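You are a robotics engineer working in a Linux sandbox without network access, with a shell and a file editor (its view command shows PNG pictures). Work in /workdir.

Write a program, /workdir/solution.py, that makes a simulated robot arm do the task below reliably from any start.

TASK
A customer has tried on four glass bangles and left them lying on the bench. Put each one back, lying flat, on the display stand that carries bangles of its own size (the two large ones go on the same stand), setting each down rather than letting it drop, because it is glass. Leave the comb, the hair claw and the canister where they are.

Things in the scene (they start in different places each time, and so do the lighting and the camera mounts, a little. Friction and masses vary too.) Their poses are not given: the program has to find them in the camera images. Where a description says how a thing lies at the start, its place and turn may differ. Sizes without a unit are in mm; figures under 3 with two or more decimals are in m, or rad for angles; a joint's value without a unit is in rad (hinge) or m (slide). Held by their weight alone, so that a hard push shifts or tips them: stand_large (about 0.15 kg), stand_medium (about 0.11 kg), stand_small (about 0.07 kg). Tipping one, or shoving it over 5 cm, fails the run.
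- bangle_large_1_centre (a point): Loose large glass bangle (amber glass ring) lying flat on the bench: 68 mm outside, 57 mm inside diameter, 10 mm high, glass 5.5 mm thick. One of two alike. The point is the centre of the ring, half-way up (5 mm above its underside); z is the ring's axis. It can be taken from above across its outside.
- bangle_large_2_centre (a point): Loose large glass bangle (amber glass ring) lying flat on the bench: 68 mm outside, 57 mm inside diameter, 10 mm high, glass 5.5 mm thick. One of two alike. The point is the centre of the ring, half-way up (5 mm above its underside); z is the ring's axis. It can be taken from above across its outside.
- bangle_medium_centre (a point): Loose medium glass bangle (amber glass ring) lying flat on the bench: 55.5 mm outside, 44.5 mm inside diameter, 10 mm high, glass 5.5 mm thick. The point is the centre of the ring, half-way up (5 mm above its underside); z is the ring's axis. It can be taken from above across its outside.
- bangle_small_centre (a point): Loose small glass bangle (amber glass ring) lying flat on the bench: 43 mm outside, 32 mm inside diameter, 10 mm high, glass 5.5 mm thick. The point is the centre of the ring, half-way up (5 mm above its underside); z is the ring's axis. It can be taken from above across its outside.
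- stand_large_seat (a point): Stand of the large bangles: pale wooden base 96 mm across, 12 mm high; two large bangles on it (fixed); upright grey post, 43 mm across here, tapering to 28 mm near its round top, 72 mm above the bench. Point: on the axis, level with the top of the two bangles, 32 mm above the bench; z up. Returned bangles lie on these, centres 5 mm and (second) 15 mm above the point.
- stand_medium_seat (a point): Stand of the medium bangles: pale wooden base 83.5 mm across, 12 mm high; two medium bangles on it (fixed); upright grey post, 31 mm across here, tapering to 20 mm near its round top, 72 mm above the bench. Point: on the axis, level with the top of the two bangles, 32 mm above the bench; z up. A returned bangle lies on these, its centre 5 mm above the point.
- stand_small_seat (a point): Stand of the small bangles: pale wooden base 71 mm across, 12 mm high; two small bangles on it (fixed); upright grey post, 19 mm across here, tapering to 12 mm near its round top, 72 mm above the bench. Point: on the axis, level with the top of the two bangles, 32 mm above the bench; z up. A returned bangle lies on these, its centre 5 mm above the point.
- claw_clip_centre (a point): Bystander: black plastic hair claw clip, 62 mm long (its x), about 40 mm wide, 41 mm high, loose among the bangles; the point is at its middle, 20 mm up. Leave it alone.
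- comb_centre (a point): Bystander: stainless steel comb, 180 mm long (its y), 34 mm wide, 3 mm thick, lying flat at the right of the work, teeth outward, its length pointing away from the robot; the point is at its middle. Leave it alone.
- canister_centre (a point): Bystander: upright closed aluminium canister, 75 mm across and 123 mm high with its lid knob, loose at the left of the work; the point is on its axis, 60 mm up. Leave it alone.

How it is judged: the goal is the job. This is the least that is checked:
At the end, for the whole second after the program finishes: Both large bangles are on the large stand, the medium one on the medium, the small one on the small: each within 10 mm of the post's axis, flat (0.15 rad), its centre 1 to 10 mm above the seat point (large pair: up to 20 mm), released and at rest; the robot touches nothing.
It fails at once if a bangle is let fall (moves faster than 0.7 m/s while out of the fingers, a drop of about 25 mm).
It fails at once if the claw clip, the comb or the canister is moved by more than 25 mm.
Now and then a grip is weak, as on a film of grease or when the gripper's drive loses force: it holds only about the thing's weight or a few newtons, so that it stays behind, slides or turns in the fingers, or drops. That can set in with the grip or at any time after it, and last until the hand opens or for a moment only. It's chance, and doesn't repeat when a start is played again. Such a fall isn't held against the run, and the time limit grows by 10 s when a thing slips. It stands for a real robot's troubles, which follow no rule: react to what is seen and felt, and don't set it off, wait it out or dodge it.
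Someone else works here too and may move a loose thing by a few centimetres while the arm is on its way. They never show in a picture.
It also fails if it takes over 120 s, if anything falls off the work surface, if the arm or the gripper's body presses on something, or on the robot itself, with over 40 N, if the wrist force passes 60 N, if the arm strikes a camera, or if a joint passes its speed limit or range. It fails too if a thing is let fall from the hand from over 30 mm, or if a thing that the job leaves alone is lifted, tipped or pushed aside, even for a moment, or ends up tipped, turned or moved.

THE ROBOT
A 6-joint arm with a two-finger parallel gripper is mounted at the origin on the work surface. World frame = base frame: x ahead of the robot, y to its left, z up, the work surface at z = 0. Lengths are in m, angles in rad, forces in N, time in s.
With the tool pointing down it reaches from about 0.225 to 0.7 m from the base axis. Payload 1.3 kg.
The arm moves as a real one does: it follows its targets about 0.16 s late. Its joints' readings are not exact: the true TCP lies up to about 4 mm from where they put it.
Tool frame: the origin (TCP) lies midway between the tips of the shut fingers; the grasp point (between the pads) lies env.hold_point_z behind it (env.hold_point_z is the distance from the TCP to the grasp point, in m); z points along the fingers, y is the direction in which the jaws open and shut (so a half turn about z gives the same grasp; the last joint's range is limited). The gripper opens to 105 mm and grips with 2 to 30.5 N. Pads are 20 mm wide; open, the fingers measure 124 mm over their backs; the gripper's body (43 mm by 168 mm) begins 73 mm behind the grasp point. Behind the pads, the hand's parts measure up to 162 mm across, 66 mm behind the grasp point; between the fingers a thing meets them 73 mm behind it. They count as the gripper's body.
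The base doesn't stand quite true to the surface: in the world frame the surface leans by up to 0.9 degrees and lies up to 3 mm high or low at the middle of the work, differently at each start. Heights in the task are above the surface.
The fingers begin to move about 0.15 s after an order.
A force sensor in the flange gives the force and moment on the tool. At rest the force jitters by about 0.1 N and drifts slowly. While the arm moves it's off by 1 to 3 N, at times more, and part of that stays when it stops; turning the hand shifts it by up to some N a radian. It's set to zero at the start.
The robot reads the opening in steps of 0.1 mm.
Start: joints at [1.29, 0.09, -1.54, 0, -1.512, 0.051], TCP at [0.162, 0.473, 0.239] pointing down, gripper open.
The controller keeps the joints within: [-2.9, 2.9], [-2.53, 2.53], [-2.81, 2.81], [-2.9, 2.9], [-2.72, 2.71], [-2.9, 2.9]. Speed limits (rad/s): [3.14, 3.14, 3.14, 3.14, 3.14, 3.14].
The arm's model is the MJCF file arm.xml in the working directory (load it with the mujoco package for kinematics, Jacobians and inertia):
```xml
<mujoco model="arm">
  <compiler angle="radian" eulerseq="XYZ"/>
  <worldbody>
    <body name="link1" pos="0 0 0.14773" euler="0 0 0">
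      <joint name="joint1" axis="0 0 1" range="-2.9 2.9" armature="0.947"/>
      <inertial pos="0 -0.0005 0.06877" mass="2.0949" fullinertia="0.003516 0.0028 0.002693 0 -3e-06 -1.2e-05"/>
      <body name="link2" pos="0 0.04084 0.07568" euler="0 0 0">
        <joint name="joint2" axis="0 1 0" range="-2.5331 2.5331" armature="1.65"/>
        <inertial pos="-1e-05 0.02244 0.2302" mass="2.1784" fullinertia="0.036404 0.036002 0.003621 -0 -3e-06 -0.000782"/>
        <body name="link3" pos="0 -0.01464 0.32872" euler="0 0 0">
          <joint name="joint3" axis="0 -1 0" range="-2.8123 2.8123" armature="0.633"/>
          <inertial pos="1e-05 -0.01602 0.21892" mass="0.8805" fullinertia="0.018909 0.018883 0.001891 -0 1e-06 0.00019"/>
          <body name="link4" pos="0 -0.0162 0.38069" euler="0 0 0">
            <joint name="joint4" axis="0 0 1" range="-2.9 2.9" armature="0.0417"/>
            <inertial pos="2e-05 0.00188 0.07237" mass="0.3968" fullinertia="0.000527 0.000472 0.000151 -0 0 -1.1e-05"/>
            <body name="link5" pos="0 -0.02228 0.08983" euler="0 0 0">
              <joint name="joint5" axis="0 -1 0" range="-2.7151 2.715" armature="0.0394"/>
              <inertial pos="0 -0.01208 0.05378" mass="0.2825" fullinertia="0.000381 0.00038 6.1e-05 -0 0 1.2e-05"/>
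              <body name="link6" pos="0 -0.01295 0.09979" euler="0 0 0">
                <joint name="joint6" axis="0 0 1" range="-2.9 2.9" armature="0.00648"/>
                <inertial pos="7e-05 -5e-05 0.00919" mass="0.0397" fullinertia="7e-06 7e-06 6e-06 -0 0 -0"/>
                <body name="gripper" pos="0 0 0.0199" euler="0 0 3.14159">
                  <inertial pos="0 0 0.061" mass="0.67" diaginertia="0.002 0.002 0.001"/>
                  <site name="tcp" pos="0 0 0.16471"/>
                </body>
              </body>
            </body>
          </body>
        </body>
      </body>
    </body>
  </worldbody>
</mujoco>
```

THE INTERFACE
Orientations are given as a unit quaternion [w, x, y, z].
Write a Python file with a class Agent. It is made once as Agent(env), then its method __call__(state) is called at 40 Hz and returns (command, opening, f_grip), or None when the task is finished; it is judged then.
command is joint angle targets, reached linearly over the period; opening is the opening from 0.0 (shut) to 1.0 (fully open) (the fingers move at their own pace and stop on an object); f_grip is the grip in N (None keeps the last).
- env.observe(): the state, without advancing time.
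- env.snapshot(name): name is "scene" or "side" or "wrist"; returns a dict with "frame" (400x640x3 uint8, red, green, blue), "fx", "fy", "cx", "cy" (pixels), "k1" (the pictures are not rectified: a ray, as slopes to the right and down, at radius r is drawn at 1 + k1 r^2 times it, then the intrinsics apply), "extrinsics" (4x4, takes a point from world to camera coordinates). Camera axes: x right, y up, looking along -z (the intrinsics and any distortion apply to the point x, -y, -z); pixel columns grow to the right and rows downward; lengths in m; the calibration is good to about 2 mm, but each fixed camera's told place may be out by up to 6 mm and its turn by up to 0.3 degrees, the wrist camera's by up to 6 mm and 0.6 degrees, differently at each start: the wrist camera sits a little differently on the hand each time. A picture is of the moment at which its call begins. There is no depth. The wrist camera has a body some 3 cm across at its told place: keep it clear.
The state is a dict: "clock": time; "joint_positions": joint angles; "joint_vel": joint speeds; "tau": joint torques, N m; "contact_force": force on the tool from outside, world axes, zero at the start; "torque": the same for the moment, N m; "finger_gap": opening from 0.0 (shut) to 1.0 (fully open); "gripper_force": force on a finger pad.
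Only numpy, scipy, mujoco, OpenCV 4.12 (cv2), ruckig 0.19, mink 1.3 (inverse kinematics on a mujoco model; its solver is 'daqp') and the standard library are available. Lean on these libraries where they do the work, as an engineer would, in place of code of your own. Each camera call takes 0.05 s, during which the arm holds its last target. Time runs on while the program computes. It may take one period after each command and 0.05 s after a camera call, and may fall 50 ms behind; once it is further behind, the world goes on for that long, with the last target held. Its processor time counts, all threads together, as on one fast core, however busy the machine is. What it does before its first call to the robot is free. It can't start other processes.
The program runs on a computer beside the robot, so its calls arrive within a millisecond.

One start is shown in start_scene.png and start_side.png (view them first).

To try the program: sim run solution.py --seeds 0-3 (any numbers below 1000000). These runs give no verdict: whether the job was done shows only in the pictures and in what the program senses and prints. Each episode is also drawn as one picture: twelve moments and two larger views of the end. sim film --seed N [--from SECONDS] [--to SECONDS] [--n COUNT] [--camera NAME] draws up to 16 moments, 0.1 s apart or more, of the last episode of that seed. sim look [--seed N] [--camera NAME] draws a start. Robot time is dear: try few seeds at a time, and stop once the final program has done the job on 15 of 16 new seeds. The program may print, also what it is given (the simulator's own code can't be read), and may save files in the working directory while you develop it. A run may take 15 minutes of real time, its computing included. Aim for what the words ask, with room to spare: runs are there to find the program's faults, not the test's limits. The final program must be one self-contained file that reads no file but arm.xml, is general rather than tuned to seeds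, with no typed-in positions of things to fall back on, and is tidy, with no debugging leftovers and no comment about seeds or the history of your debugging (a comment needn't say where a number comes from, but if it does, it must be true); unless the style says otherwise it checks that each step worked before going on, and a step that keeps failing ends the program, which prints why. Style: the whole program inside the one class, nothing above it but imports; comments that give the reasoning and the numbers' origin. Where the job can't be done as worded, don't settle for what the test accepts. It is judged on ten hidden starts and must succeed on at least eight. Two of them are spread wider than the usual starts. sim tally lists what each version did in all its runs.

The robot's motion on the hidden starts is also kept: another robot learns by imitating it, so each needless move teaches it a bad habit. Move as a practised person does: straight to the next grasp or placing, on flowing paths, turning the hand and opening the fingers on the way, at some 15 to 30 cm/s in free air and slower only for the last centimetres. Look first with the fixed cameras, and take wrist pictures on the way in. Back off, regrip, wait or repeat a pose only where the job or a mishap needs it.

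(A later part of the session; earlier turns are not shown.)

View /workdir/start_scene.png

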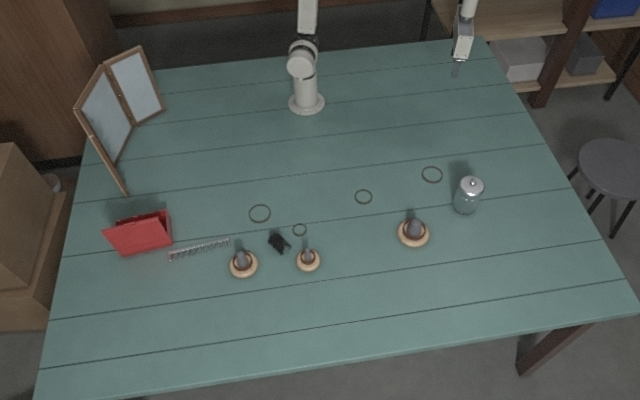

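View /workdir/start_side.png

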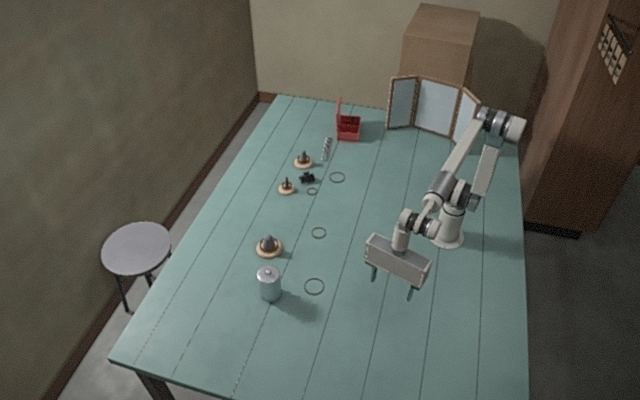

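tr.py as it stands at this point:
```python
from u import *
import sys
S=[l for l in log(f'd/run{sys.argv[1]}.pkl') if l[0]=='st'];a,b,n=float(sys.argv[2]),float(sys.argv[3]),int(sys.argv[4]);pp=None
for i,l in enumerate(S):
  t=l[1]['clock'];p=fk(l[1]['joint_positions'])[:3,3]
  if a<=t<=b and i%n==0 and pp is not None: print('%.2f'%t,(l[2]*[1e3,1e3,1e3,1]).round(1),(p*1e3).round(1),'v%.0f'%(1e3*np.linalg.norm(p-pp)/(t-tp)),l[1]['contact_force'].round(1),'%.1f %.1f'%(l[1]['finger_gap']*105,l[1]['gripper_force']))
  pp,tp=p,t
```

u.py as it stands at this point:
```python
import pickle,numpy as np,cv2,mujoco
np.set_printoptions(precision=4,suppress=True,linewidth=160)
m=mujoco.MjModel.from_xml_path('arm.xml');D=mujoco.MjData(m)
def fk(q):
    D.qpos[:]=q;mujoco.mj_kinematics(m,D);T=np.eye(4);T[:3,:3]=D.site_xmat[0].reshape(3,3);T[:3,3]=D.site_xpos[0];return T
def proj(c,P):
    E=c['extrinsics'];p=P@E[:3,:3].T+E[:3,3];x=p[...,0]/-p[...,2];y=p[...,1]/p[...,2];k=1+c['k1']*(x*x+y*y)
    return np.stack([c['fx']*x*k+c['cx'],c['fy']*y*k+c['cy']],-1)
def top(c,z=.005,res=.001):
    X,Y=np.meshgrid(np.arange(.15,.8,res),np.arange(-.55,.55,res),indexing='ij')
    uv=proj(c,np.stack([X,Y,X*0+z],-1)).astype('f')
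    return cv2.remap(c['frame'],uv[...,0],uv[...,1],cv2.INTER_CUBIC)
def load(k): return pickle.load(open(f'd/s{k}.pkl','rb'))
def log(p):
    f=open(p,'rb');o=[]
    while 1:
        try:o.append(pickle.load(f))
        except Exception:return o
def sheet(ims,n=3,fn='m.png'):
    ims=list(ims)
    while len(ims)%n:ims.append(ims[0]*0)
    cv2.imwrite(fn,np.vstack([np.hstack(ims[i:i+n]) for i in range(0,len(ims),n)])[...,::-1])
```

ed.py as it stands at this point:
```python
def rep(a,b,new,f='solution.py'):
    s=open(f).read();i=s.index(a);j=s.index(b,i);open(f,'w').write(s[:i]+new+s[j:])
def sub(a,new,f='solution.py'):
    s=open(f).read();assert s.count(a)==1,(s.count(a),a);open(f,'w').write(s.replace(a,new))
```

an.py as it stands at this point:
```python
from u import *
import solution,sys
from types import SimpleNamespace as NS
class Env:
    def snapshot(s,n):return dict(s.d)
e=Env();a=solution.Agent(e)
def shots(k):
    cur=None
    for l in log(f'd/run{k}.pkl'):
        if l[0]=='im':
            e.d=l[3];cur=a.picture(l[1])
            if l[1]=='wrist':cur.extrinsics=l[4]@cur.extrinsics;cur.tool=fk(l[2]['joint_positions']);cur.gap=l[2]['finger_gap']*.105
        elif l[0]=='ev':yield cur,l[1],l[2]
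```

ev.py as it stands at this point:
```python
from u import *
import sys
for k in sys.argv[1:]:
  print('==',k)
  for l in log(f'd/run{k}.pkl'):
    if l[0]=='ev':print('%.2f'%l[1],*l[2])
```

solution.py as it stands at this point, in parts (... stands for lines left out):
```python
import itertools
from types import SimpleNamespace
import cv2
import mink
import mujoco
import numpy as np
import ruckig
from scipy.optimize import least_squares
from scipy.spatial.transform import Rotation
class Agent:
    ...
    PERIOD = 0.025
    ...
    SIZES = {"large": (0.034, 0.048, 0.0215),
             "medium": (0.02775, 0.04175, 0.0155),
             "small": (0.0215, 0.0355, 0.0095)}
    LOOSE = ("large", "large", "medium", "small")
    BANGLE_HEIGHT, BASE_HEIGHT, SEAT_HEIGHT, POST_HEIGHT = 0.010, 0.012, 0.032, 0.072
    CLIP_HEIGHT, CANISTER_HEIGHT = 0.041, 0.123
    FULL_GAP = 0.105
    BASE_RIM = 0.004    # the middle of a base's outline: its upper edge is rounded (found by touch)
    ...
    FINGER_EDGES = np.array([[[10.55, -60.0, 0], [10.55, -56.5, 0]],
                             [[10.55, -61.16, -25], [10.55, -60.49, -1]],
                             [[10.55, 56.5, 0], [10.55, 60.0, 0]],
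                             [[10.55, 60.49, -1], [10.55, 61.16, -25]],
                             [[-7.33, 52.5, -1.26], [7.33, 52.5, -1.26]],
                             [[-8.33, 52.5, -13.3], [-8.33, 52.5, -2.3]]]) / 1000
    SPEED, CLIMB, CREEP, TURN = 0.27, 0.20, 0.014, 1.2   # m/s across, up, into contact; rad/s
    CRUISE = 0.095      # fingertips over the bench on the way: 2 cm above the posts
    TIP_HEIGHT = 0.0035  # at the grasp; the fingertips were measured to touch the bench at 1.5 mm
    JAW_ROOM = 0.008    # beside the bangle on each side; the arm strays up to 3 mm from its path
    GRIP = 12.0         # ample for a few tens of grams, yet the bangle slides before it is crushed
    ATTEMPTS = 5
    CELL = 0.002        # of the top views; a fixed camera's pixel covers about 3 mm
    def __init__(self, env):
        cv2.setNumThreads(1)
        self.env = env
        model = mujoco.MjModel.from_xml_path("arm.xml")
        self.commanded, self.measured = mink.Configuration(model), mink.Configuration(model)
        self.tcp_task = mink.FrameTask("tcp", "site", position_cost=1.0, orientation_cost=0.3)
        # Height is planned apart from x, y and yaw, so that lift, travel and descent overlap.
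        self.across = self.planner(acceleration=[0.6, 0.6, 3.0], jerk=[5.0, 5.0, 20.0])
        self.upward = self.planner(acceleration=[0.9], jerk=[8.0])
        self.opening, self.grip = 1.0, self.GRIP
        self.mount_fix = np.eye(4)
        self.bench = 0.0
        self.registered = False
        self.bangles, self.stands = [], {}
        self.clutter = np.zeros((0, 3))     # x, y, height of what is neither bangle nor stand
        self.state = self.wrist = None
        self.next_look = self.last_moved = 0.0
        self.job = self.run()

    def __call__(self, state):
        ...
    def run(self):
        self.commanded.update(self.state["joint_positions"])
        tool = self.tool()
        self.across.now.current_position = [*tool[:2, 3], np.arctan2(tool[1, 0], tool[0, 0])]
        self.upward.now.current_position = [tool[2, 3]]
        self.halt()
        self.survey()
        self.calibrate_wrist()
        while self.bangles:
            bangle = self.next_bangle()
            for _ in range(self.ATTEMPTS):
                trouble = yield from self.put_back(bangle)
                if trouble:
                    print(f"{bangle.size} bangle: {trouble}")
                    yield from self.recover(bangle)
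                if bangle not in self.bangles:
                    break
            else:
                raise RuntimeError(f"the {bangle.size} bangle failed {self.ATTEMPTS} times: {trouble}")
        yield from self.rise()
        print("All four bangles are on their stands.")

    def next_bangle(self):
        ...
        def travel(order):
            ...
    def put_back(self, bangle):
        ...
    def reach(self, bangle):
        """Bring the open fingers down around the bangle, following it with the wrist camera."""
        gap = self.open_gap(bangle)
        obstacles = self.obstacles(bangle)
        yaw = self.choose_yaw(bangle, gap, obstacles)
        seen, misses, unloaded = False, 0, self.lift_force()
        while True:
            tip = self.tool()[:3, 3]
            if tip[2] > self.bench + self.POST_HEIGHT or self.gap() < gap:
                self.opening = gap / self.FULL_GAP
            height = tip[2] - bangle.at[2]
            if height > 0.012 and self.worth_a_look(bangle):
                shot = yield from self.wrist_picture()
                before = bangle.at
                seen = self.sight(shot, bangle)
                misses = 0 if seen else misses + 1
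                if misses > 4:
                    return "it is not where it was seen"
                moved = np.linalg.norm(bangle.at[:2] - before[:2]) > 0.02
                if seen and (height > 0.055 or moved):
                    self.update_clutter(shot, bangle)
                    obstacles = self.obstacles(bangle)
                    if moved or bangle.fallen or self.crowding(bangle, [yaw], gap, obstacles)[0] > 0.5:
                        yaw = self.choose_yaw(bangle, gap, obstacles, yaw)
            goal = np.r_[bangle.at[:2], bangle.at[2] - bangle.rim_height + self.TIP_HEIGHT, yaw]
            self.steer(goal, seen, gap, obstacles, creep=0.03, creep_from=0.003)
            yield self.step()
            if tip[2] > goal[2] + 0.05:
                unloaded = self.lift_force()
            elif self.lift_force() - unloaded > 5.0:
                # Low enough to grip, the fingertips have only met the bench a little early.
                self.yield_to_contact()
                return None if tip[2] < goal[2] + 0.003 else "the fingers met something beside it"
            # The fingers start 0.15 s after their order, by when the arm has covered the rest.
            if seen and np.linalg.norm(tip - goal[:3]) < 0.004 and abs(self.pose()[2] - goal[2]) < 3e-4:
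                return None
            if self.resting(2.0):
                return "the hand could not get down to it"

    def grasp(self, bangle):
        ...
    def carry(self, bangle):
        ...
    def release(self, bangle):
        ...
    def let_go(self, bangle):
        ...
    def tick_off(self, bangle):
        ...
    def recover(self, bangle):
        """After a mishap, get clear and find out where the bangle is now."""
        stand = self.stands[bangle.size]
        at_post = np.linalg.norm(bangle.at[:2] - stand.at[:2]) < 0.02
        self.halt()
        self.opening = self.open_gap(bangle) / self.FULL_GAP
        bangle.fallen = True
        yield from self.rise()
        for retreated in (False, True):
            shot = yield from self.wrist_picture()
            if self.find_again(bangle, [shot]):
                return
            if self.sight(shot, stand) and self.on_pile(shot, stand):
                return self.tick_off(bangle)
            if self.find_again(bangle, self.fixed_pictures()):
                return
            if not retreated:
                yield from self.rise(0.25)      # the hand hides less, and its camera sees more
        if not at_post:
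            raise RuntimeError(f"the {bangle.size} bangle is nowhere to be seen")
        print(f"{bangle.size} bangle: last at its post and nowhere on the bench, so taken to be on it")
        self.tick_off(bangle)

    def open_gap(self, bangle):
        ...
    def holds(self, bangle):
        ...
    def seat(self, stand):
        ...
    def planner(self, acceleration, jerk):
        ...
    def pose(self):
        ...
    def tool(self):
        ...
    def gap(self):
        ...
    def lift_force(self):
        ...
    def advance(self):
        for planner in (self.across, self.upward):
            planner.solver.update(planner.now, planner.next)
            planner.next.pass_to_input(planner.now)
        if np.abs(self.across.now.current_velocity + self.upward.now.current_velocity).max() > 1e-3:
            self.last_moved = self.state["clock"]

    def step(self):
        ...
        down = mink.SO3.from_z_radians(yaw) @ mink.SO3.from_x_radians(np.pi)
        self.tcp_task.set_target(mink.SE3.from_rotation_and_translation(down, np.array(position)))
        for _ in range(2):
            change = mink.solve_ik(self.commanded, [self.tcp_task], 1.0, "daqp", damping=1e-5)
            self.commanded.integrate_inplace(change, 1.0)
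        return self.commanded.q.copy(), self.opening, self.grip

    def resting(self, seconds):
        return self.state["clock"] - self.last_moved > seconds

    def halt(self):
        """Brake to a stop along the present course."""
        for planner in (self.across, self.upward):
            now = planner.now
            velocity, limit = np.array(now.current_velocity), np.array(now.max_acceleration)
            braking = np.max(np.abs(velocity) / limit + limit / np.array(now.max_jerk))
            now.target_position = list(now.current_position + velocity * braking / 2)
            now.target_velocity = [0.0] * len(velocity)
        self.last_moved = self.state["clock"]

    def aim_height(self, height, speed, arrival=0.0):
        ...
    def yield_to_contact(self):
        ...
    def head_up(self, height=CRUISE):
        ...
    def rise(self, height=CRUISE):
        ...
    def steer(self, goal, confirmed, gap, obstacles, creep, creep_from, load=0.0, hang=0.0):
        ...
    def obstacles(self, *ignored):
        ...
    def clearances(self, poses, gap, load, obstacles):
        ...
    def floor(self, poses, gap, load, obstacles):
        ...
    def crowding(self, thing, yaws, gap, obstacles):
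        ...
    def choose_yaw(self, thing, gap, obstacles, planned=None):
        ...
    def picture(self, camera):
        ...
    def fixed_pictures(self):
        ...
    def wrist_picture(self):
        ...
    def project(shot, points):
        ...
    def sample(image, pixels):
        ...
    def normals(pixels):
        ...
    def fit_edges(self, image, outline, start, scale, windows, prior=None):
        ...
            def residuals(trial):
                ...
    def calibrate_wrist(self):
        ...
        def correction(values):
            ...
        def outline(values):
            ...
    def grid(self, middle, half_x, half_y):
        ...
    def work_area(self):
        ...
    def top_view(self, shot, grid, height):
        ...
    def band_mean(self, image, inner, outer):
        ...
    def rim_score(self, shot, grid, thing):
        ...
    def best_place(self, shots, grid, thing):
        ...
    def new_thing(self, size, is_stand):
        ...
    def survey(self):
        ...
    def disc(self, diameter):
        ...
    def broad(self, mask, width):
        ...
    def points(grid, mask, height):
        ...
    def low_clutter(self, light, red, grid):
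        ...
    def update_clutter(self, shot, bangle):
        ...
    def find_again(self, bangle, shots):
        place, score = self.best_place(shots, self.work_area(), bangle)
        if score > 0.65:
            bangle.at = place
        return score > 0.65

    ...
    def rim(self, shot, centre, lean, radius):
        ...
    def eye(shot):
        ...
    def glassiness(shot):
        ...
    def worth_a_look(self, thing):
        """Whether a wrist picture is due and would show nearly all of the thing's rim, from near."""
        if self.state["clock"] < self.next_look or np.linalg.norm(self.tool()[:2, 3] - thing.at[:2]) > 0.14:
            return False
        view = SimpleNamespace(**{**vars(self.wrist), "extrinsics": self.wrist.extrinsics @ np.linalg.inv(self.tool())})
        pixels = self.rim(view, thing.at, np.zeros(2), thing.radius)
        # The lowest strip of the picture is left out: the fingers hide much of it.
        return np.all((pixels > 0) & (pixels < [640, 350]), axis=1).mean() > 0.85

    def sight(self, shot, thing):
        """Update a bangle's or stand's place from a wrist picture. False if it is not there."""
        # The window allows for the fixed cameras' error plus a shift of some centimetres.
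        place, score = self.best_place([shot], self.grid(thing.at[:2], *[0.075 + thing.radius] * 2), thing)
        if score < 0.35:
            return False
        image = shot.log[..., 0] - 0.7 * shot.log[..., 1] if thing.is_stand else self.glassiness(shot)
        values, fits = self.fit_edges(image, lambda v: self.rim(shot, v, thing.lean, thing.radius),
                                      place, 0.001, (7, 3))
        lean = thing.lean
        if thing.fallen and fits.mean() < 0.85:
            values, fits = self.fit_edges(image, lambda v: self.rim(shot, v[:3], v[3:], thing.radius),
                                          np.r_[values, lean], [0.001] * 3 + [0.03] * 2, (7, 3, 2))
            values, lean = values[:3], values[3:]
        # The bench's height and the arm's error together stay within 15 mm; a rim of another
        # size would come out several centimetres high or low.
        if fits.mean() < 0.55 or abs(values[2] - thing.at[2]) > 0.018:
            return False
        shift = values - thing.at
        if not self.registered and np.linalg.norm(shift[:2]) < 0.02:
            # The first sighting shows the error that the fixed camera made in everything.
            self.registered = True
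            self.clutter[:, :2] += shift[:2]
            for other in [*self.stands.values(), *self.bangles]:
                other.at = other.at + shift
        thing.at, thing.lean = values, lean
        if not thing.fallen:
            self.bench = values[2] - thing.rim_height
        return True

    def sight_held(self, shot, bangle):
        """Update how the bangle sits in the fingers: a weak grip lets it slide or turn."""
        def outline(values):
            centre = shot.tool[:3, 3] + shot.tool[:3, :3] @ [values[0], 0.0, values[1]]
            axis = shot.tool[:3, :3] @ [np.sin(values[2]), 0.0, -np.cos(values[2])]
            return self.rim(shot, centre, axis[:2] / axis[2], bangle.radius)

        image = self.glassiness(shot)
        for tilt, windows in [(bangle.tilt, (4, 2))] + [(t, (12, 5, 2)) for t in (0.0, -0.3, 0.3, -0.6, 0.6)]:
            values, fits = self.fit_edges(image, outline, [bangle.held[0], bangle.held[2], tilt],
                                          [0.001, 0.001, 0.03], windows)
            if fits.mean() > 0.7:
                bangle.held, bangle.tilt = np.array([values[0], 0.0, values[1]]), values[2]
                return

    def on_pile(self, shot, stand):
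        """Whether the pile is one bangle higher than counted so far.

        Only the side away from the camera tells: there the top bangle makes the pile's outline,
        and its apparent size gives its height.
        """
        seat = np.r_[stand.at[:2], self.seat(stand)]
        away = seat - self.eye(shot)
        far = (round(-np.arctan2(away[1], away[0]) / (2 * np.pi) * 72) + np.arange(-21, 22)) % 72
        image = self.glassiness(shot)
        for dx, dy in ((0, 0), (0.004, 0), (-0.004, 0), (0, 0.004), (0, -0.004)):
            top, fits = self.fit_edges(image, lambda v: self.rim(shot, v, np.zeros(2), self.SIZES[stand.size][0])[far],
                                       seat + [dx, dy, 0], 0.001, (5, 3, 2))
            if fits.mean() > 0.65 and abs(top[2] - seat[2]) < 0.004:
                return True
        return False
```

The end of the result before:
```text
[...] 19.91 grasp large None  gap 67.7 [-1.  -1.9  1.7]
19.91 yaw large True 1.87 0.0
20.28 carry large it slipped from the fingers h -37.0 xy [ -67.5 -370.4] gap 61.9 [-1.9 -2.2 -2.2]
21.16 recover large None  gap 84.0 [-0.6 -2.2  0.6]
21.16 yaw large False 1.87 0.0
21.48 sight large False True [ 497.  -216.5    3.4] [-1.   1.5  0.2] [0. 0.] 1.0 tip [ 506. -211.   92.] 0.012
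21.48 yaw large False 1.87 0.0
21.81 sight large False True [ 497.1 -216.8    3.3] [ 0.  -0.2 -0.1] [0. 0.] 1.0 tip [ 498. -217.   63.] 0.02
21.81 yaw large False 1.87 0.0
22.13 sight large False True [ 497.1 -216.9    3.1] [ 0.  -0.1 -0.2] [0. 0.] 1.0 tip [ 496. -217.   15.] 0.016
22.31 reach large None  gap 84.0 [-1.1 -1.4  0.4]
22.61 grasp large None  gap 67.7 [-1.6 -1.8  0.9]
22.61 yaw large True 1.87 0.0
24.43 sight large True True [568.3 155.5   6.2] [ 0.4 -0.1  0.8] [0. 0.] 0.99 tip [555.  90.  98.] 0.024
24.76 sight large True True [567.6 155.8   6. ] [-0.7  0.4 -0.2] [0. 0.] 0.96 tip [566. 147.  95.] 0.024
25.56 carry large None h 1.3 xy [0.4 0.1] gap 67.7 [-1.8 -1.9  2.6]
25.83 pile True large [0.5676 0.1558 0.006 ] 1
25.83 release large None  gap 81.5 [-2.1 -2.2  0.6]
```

```bash
cd /workdir; python ev.py 3 | awk '$1>15&&$1<19.3'; python tr.py 3 17.3 18.5 1; python -c "
from u import *
I=[l for l in log('d/run3.pkl') if l[0]=='im' and l[1]=='wrist' and (17<l[2]['clock']<19.5 or l[2]['clock']>23.8)]
sheet([l[3]['frame'] for l in I])"
```

View /workdir/m.png

View /workdir/pics/film_19_3.png

```text
15.24 grasp large None  gap 67.9 [ 0.1 -1.9  0.3]
15.24 yaw large True 0.61 0.0
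17.07 held [-0.   0.  -1.3] -0.01 0.99 0.016
17.07 sight large True True [713.6 -57.4   6. ] [ 3.  -2.6  1.7] [0. 0.] 1.0 tip [ 669. -102.   98.] 0.02
17.39 held [-0.1  0.  -1.2] -0.01 0.94 0.004
17.39 sight large True True [712.9 -56.8   5.7] [-0.7  0.6 -0.4] [0. 0.] 0.93 tip [708. -61.  94.] 0.016
17.97 carry large None h 6.1 xy [ 0.8 -0.1] gap 67.1 [ 0.2 -1.4  2.6]
18.24 pile False large [ 0.7129 -0.0568  0.0057] 0
18.24 release large it is not seen lying on its stand  gap 81.3 [ 1.2 -2.1  0.1]
18.89 sight large True True [712.9 -56.7   5.9] [-0.1  0.1  0.2] [0. 0.] 0.75 tip [713. -57.  96.] 0.024
18.89 pile False large [ 0.7129 -0.0567  0.0059] 0
19.19 sight large True True [712.8 -56.8   5.6] [-0.1 -0.1 -0.3] [0. 0.] 0.75 tip [713. -57.  96.] 0.016
19.19 pile False large [ 0.7128 -0.0568  0.0056] 0
19.19 recover large None  gap 84.0 [ 0.1 -1.7 -1.3]
19.19 yaw large False 1.66 0.0
17.32 [713.1 -57.   83.1   0.6] [703.  -65.1  96.9] v122 [ 0.3 -1.7 -1.4] 67.9 12.0
17.34 [713.4 -57.2  79.3   0.6] [704.9 -63.4  96.2] v108 [-0.2 -0.8 -0.8] 67.9 12.0
17.37 [713.6 -57.3  70.9   0.6] [706.6 -62.1  95.2] v95 [ 0.3 -1.6 -0.8] 67.9 12.0
17.39 [713.6 -57.3  62.4   0.6] [708.1 -61.2  93.9] v90 [ 0.4 -1.4 -0.5] 67.9 12.0
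17.47 [713.5 -57.2  58.4   0.6] [711.1 -59.7  86.2] v111 [ 1.2 -1.9 -1.3] 67.9 12.0
17.49 [713.3 -57.1  54.8   0.6] [711.5 -59.5  82.6] v146 [-0.  -1.2 -2.8] 67.9 12.0
17.52 [713.1 -56.9  51.6   0.6] [712.1 -59.3  79.3] v133 [ 0.1 -0.8 -2.5] 67.9 12.0
17.54 [713.  -56.8  48.9   0.6] [713.2 -59.3  76.3] v128 [ 0.2 -1.6 -0.9] 67.9 12.0
17.57 [713.  -56.7  46.9   0.6] [713.9 -59.2  73. ] v137 [ 0.3 -1.  -0.5] 67.9 12.0
17.59 [713.  -56.7  45.3   0.6] [714.3 -59.   69.4] v144 [ 0.8 -1.1 -0.8] 67.9 12.0
17.62 [713.  -56.7  44.3   0.6] [714.4 -58.8  65.6] v152 [ 0.5 -0.7 -0.2] 67.9 12.0
17.64 [713.  -56.7  43.6   0.6] [714.2 -58.6  61.7] v155 [ 1.1 -1.7 -1.1] 67.9 12.0
17.67 [713.  -56.7  43.1   0.6] [713.9 -58.3  58.1] v148 [ 1.  -2.4 -1. ] 67.9 12.0
17.69 [713.  -56.7  42.8   0.6] [713.5 -58.1  54.7] v137 [ 1.  -1.7 -0.3] 67.9 12.0
17.72 [713.  -56.7  42.5   0.6] [713.2 -57.9  51.7] v120 [ 1.6 -1.2 -0.6] 67.9 12.0
17.74 [713.  -56.7  42.2   0.6] [712.9 -57.7  49.3] v98 [ 0.9 -1.8 -1. ] 67.9 12.0
17.77 [713.  -56.7  41.9   0.6] [712.7 -57.5  47.3] v78 [ 1.4 -1.2 -1.8] 67.9 12.0
17.79 [713.  -56.7  41.5   0.6] [712.6 -57.4  45.9] v58 [ 0.7 -0.9 -1.1] 67.9 12.0
17.82 [713.  -56.7  41.2   0.6] [712.6 -57.3  44.9] v42 [ 0.8 -1.2 -1.1] 67.9 8.9
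17.84 [713.  -56.7  40.8   0.6] [712.7 -57.2  44.1] v29 [ 0.3 -0.6 -1.1] 68.1 3.7
17.87 [713.  -56.7  40.5   0.6] [712.9 -57.1  43.6] v20 [ 0.2 -0.4 -1.2] 67.8 2.5
17.89 [713.  -56.7  40.1   0.6] [713.  -57.   43.4] v12 [ 0.  -0.9  2.1] 67.0 3.4
17.92 [713.  -56.7  39.8   0.6] [713.4 -57.   43.6] v15 [ 0.6 -0.9  2. ] 67.0 2.3
17.94 [713.  -56.7  39.4   0.6] [713.6 -56.9  43.5] v8 [ 0.1 -0.9  2.5] 67.1 2.5
17.97 [713.  -56.7  43.2   0.6] [713.8 -56.9  43.5] v10 [ 0.2 -1.4  2.6] 67.1 2.1
17.99 [713.  -56.7  43.2   0.6] [714.1 -56.8  43.5] v9 [ 0.3 -1.   2.3] 67.1 2.2
18.02 [713.  -56.7  43.2   0.6] [714.2 -56.8  43.5] v7 [-0.1 -1.5  2.8] 67.1 2.2
18.04 [713.  -56.7  43.2   0.6] [714.3 -56.7  43.5] v2 [-0.1 -1.7  2.7] 67.1 2.2
18.07 [713.  -56.7  43.2   0.6] [714.3 -56.7  43.5] v1 [ 0.  -1.9  2.7] 67.1 2.1
18.09 [713.  -56.7  43.2   0.6] [714.3 -56.8  43.5] v1 [ 0.2 -1.6  2.6] 67.1 2.1
18.12 [713.  -56.7  43.2   0.6] [714.3 -56.7  43.5] v0 [-0.1 -1.8  2.6] 67.3 2.0
18.14 [713.  -56.7  43.2   0.6] [714.3 -56.8  43.5] v2 [ 0.8 -2.4  1.5] 68.9 1.1
18.17 [713.  -56.7  43.3   0.6] [714.1 -56.8  43.4] v5 [ 0.9 -2.4  1.3] 72.2 1.0
18.19 [713.  -56.7  43.4   0.6] [714.  -56.7  43.4] v6 [ 1.3 -2.7  0.9] 76.4 0.7
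18.22 [713.  -56.7  44.6   0.6] [713.8 -56.7  43.3] v9 [ 1.2 -2.6  0.7] 79.5 0.5
18.24 [713.  -56.7  47.7   0.6] [713.6 -56.7  43.2] v9 [ 1.2 -2.1  0.1] 81.3 0.2
18.32 [713.  -56.7  50.1   0.6] [713.  -56.7  42.9] v9 [ 1.4 -1.7 -0. ] 83.5 0.1
18.34 [713.  -56.7  53.    0.6] [712.8 -56.7  42.9] v5 [ 1.7 -1.9 -0.1] 83.6 0.1
18.37 [713.  -56.7  56.5   0.6] [712.6 -56.7  42.9] v10 [ 1.5 -1.8 -0.3] 83.7 0.1
18.39 [713.  -56.7  60.4   0.6] [712.1 -56.6  42.9] v19 [ 0.8 -2.3 -0.4] 83.9 0.0
18.42 [713.  -56.7  64.5   0.6] [711.5 -56.6  42.9] v26 [ 0.6 -2.2 -1.2] 83.9 0.0
18.44 [713.  -56.7  68.8   0.6] [710.6 -56.6  42.9] v33 [ 0.7 -1.5 -1.1] 84.0 0.0
18.47 [713.  -56.7  73.2   0.6] [709.8 -56.5  43.2] v37 [ 0.4 -1.3 -2.3] 84.0 0.0
18.49 [713.  -56.7  77.5   0.6] [709.1 -56.5  44.2] v50 [ 0.8 -1.6 -1.6] 84.0 0.0
```

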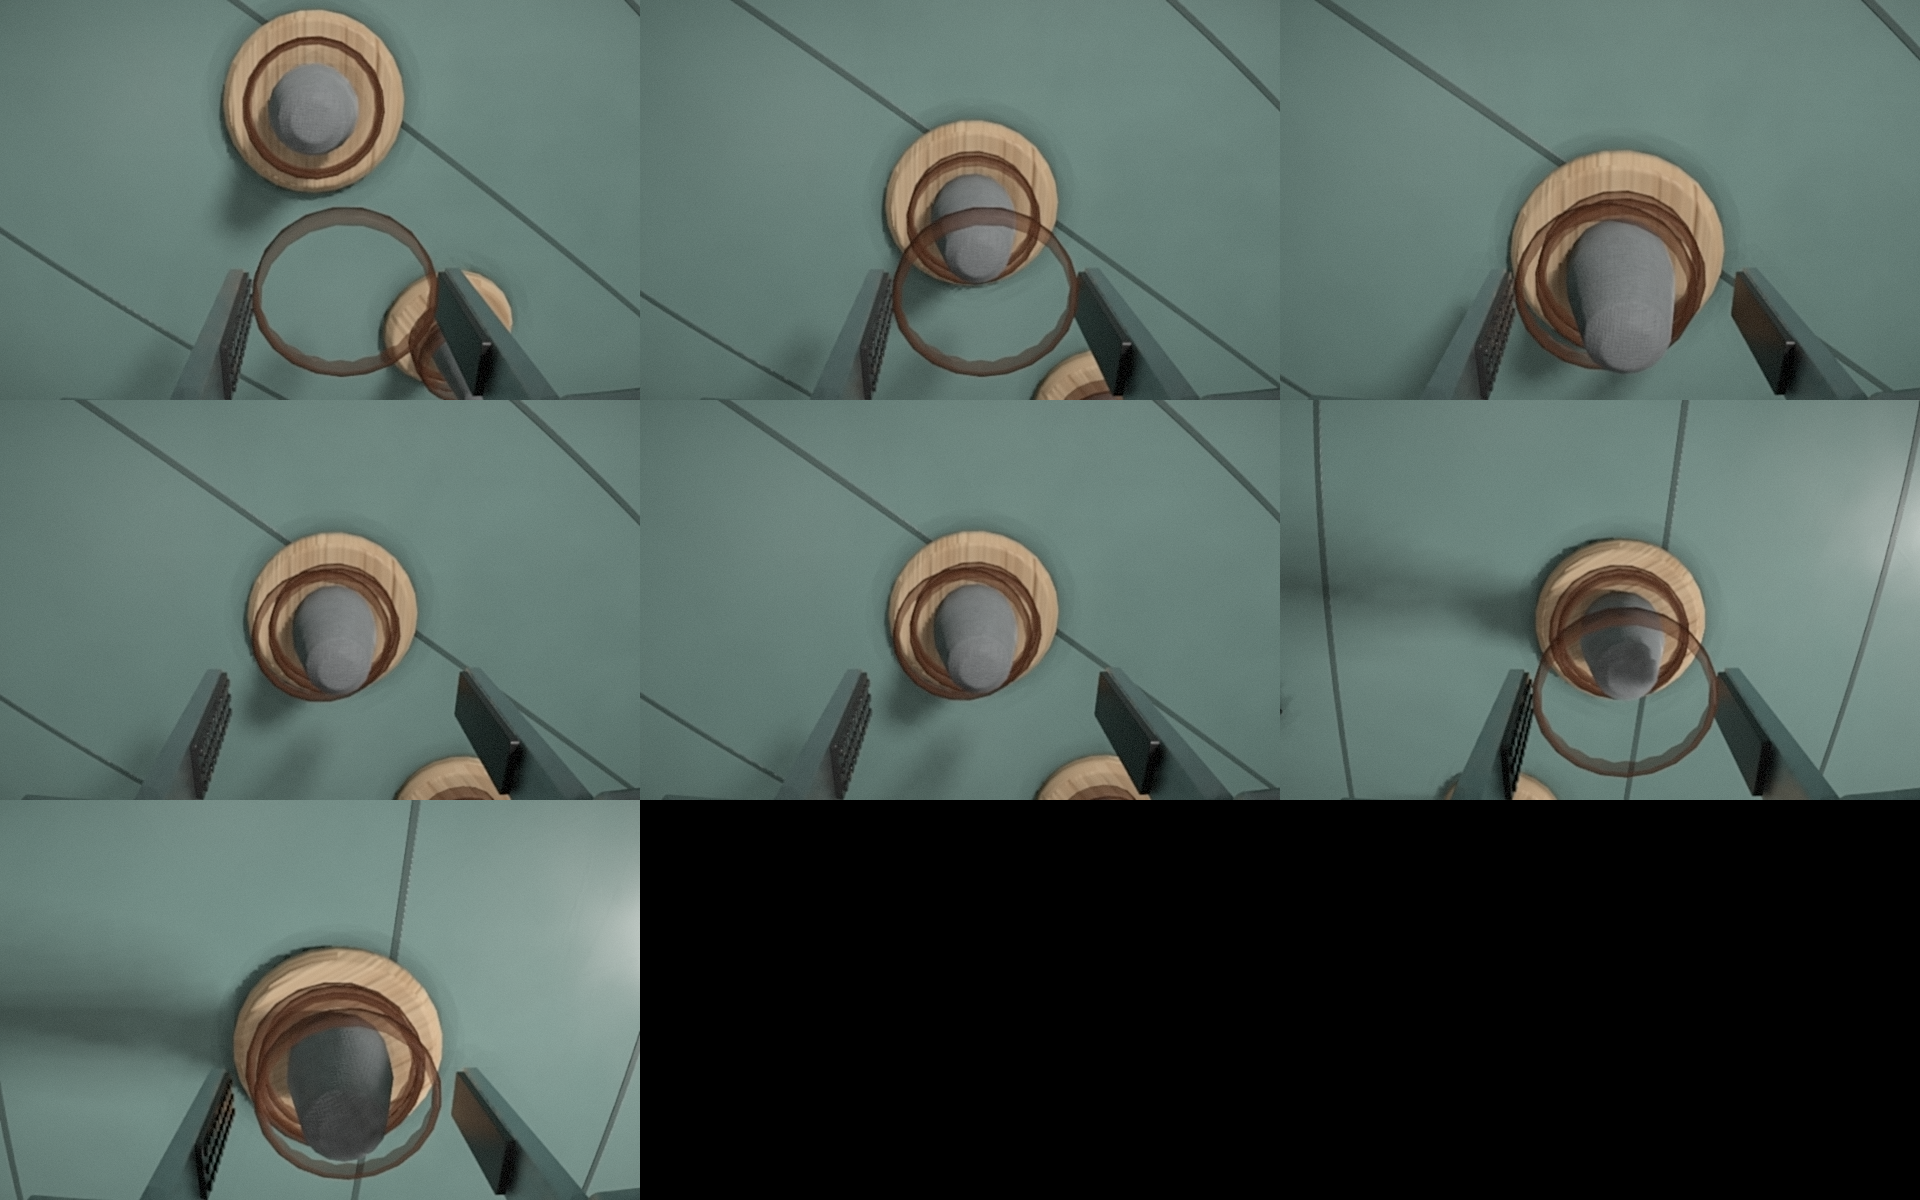

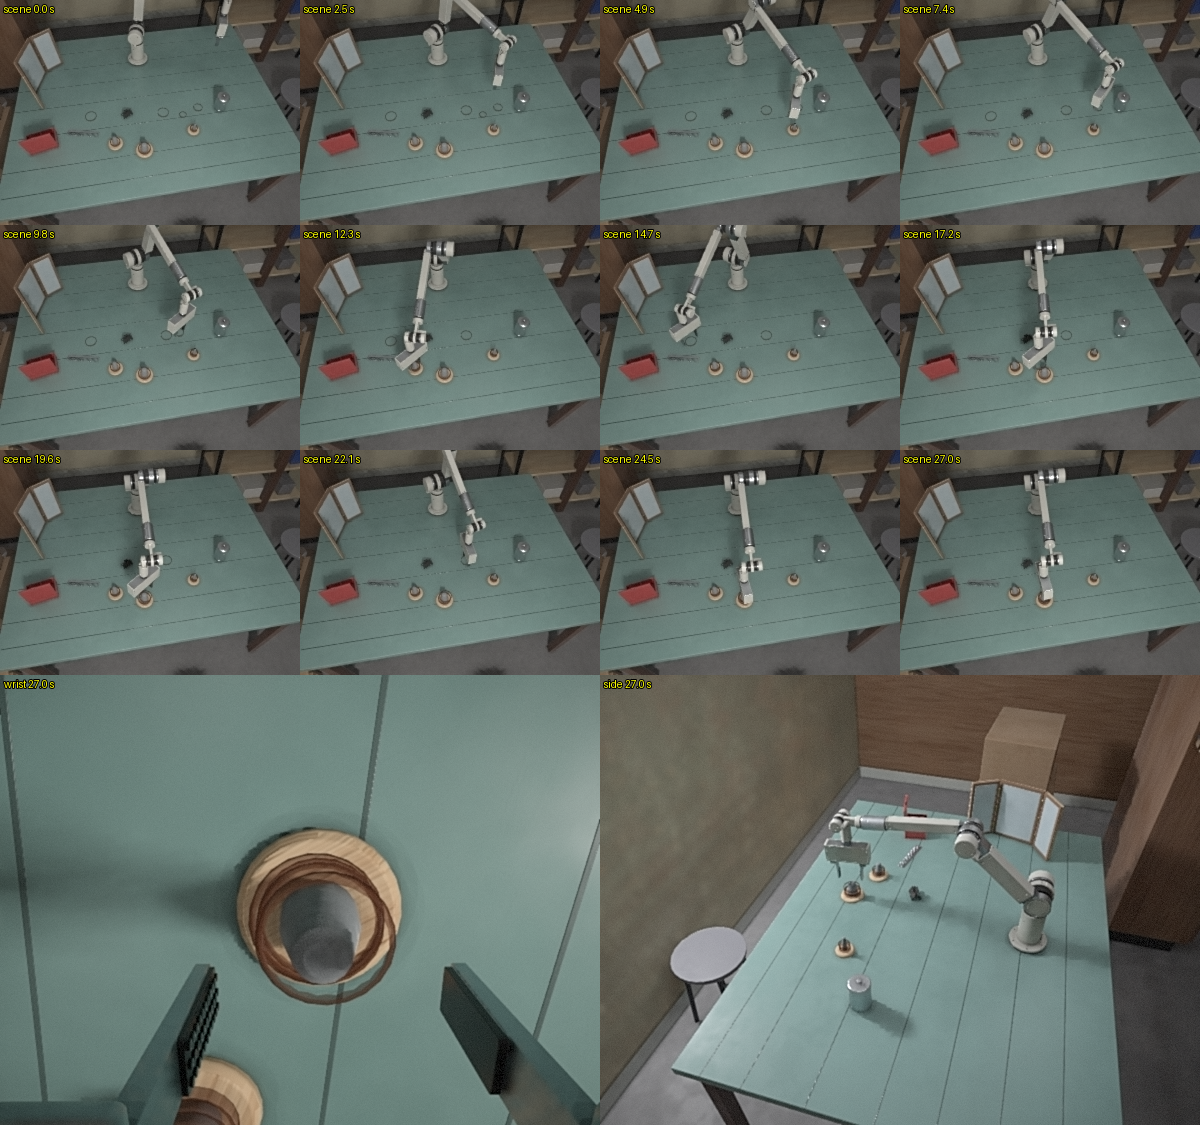

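```bash
cd /workdir; python - <<'E'
from ed import *
rep("        for dx, dy in ((0, 0), (0.004","        return False\n",'''        # One that slipped onto the pile may lie up to 7 mm off centre, against the post.
        around = np.exp(2j * np.pi * np.arange(8) / 8)
        for offset in np.r_[0, 0.003 * around[::2], 0.006 * around]:
            top, fits = self.fit_edges(image, lambda v: self.rim(shot, v, np.zeros(2), radius)[far],
                                       seat + [offset.real, offset.imag, 0], 0.001, (5, 3, 2))
            if fits.mean() > 0.65 and abs(top[2] - seat[2]) < 0.004:
                return True
''')
sub("        image = self.glassiness(shot)\n        # One","        image, radius = self.glassiness(shot), self.SIZES[stand.size][0]\n        # One")
sub("if tip[2] > self.bench + self.POST_HEIGHT or self.gap() < gap:","if tip[2] > self.bench + self.POST_HEIGHT:      # clear of the stand it has just left")
rep("        if np.abs(self.across.now.current_velocity","    def step",'''        moving = np.abs(self.across.now.current_velocity + self.upward.now.current_velocity).max() > 1e-4
        self.rested = 0.0 if moving else self.rested + self.PERIOD

''')
rep("    def resting(","    def halt","")
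s=open('solution.py').read()
import re
s=re.sub(r'self\.resting\(([0-9.]+)\)',r'self.rested > \1',s)
s=s.replace('        self.last_moved = self.state["clock"]\n','        self.rested = 0.0\n').replace("self.next_look = self.last_moved = 0.0","self.next_look = 0.0    # time of the next wrist picture\n        self.rested = 0.0       # how long the command has stood still").replace("while not self.rested > 0.15:","while self.rested < 0.15:")
open('solution.py','w').write(s)
rep("        yield from self.rise()\n        for retreated","        if not at_post:",'''        # From higher up the wrist camera sees more; drawn back, the arm hides nothing.
        for height, draw_back in ((self.CRUISE, False), (0.25, False), (0.25, True)):
            if draw_back:
                x, y, _, yaw = self.pose()
                self.across.now.max_velocity = [self.SPEED, self.SPEED, self.TURN]
                self.across.now.target_position = [*(0.3 * np.array([x, y]) / np.hypot(x, y)), yaw]
            yield from self.rise(height)
            shot = yield from self.wrist_picture()
            if self.find_again(bangle, [shot]):
                return
            if self.sight(shot, stand) and self.on_pile(shot, stand):
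                return self.tick_off(bangle)
            if self.find_again(bangle, self.fixed_pictures()):
                return
''')
sub('''        place, score = self.best_place(shots, self.work_area(), bangle)
        if score > 0.65:
            bangle.at = place
        return score > 0.65''','''        """Look for a lost bangle all over the bench."""
        bangle.at[2], bangle.lean = self.bench + bangle.rim_height, np.zeros(2)
        place, score = self.best_place(shots, self.work_area(), bangle)
        if score < 0.6:
            return False
        if not 0.22 < np.linalg.norm(place[:2]) < 0.77:     # the arm, straight, reaches 0.78 at CRUISE
            raise RuntimeError(f"the {bangle.size} bangle has gone out of reach")
        bangle.at = place
        return True''')
sub("if fits.mean() < 0.55 or abs","if fits.mean() < 0.45 or abs")
sub("All four bangles are on their stands.","All four bangles are put back.")
E
cat > an3.py <<'E'
from an import *
import time
for k in sys.argv[1:]:
  o=[]
  for s,t,v in shots(k):
    if v[0]=='pile':
      r=[a.on_pile(s,NS(at=v[3],returned=v[4]+l,size=v[2])) for l in(0,1)];o.append('%d%d'%tuple(r))
  L=log(f'd/run{k}.pkl');dev=[]
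  for l in L:
    if l[0]=='ev' and l[2][0]=='release':
      P=np.array([fk(m[1]['joint_positions'])[:3,3] for m in L if m[0]=='st' and l[1]-.3<m[1]['clock']<l[1]+.8]);P-=P[0]
      dev.append(np.linalg.norm(P[P[:,2]<.007,:2],axis=1).max()*1e3)
  print(k,o,np.round(dev,1))
E
python an3.py 2 3 4 5
```

```text
2 ['10', '10', '10', '10'] [5.1 5.2 4.8 4.5]
3 ['10', '10', '11', '11', '11', '10'] [4.8 4.8 5.2 4.4]
4 ['10', '10', '10', '10'] [5.  4.9 4.6 4.6]
5 ['10', '10', '10', '10'] [5.2 4.7 4.7 4.8]
```

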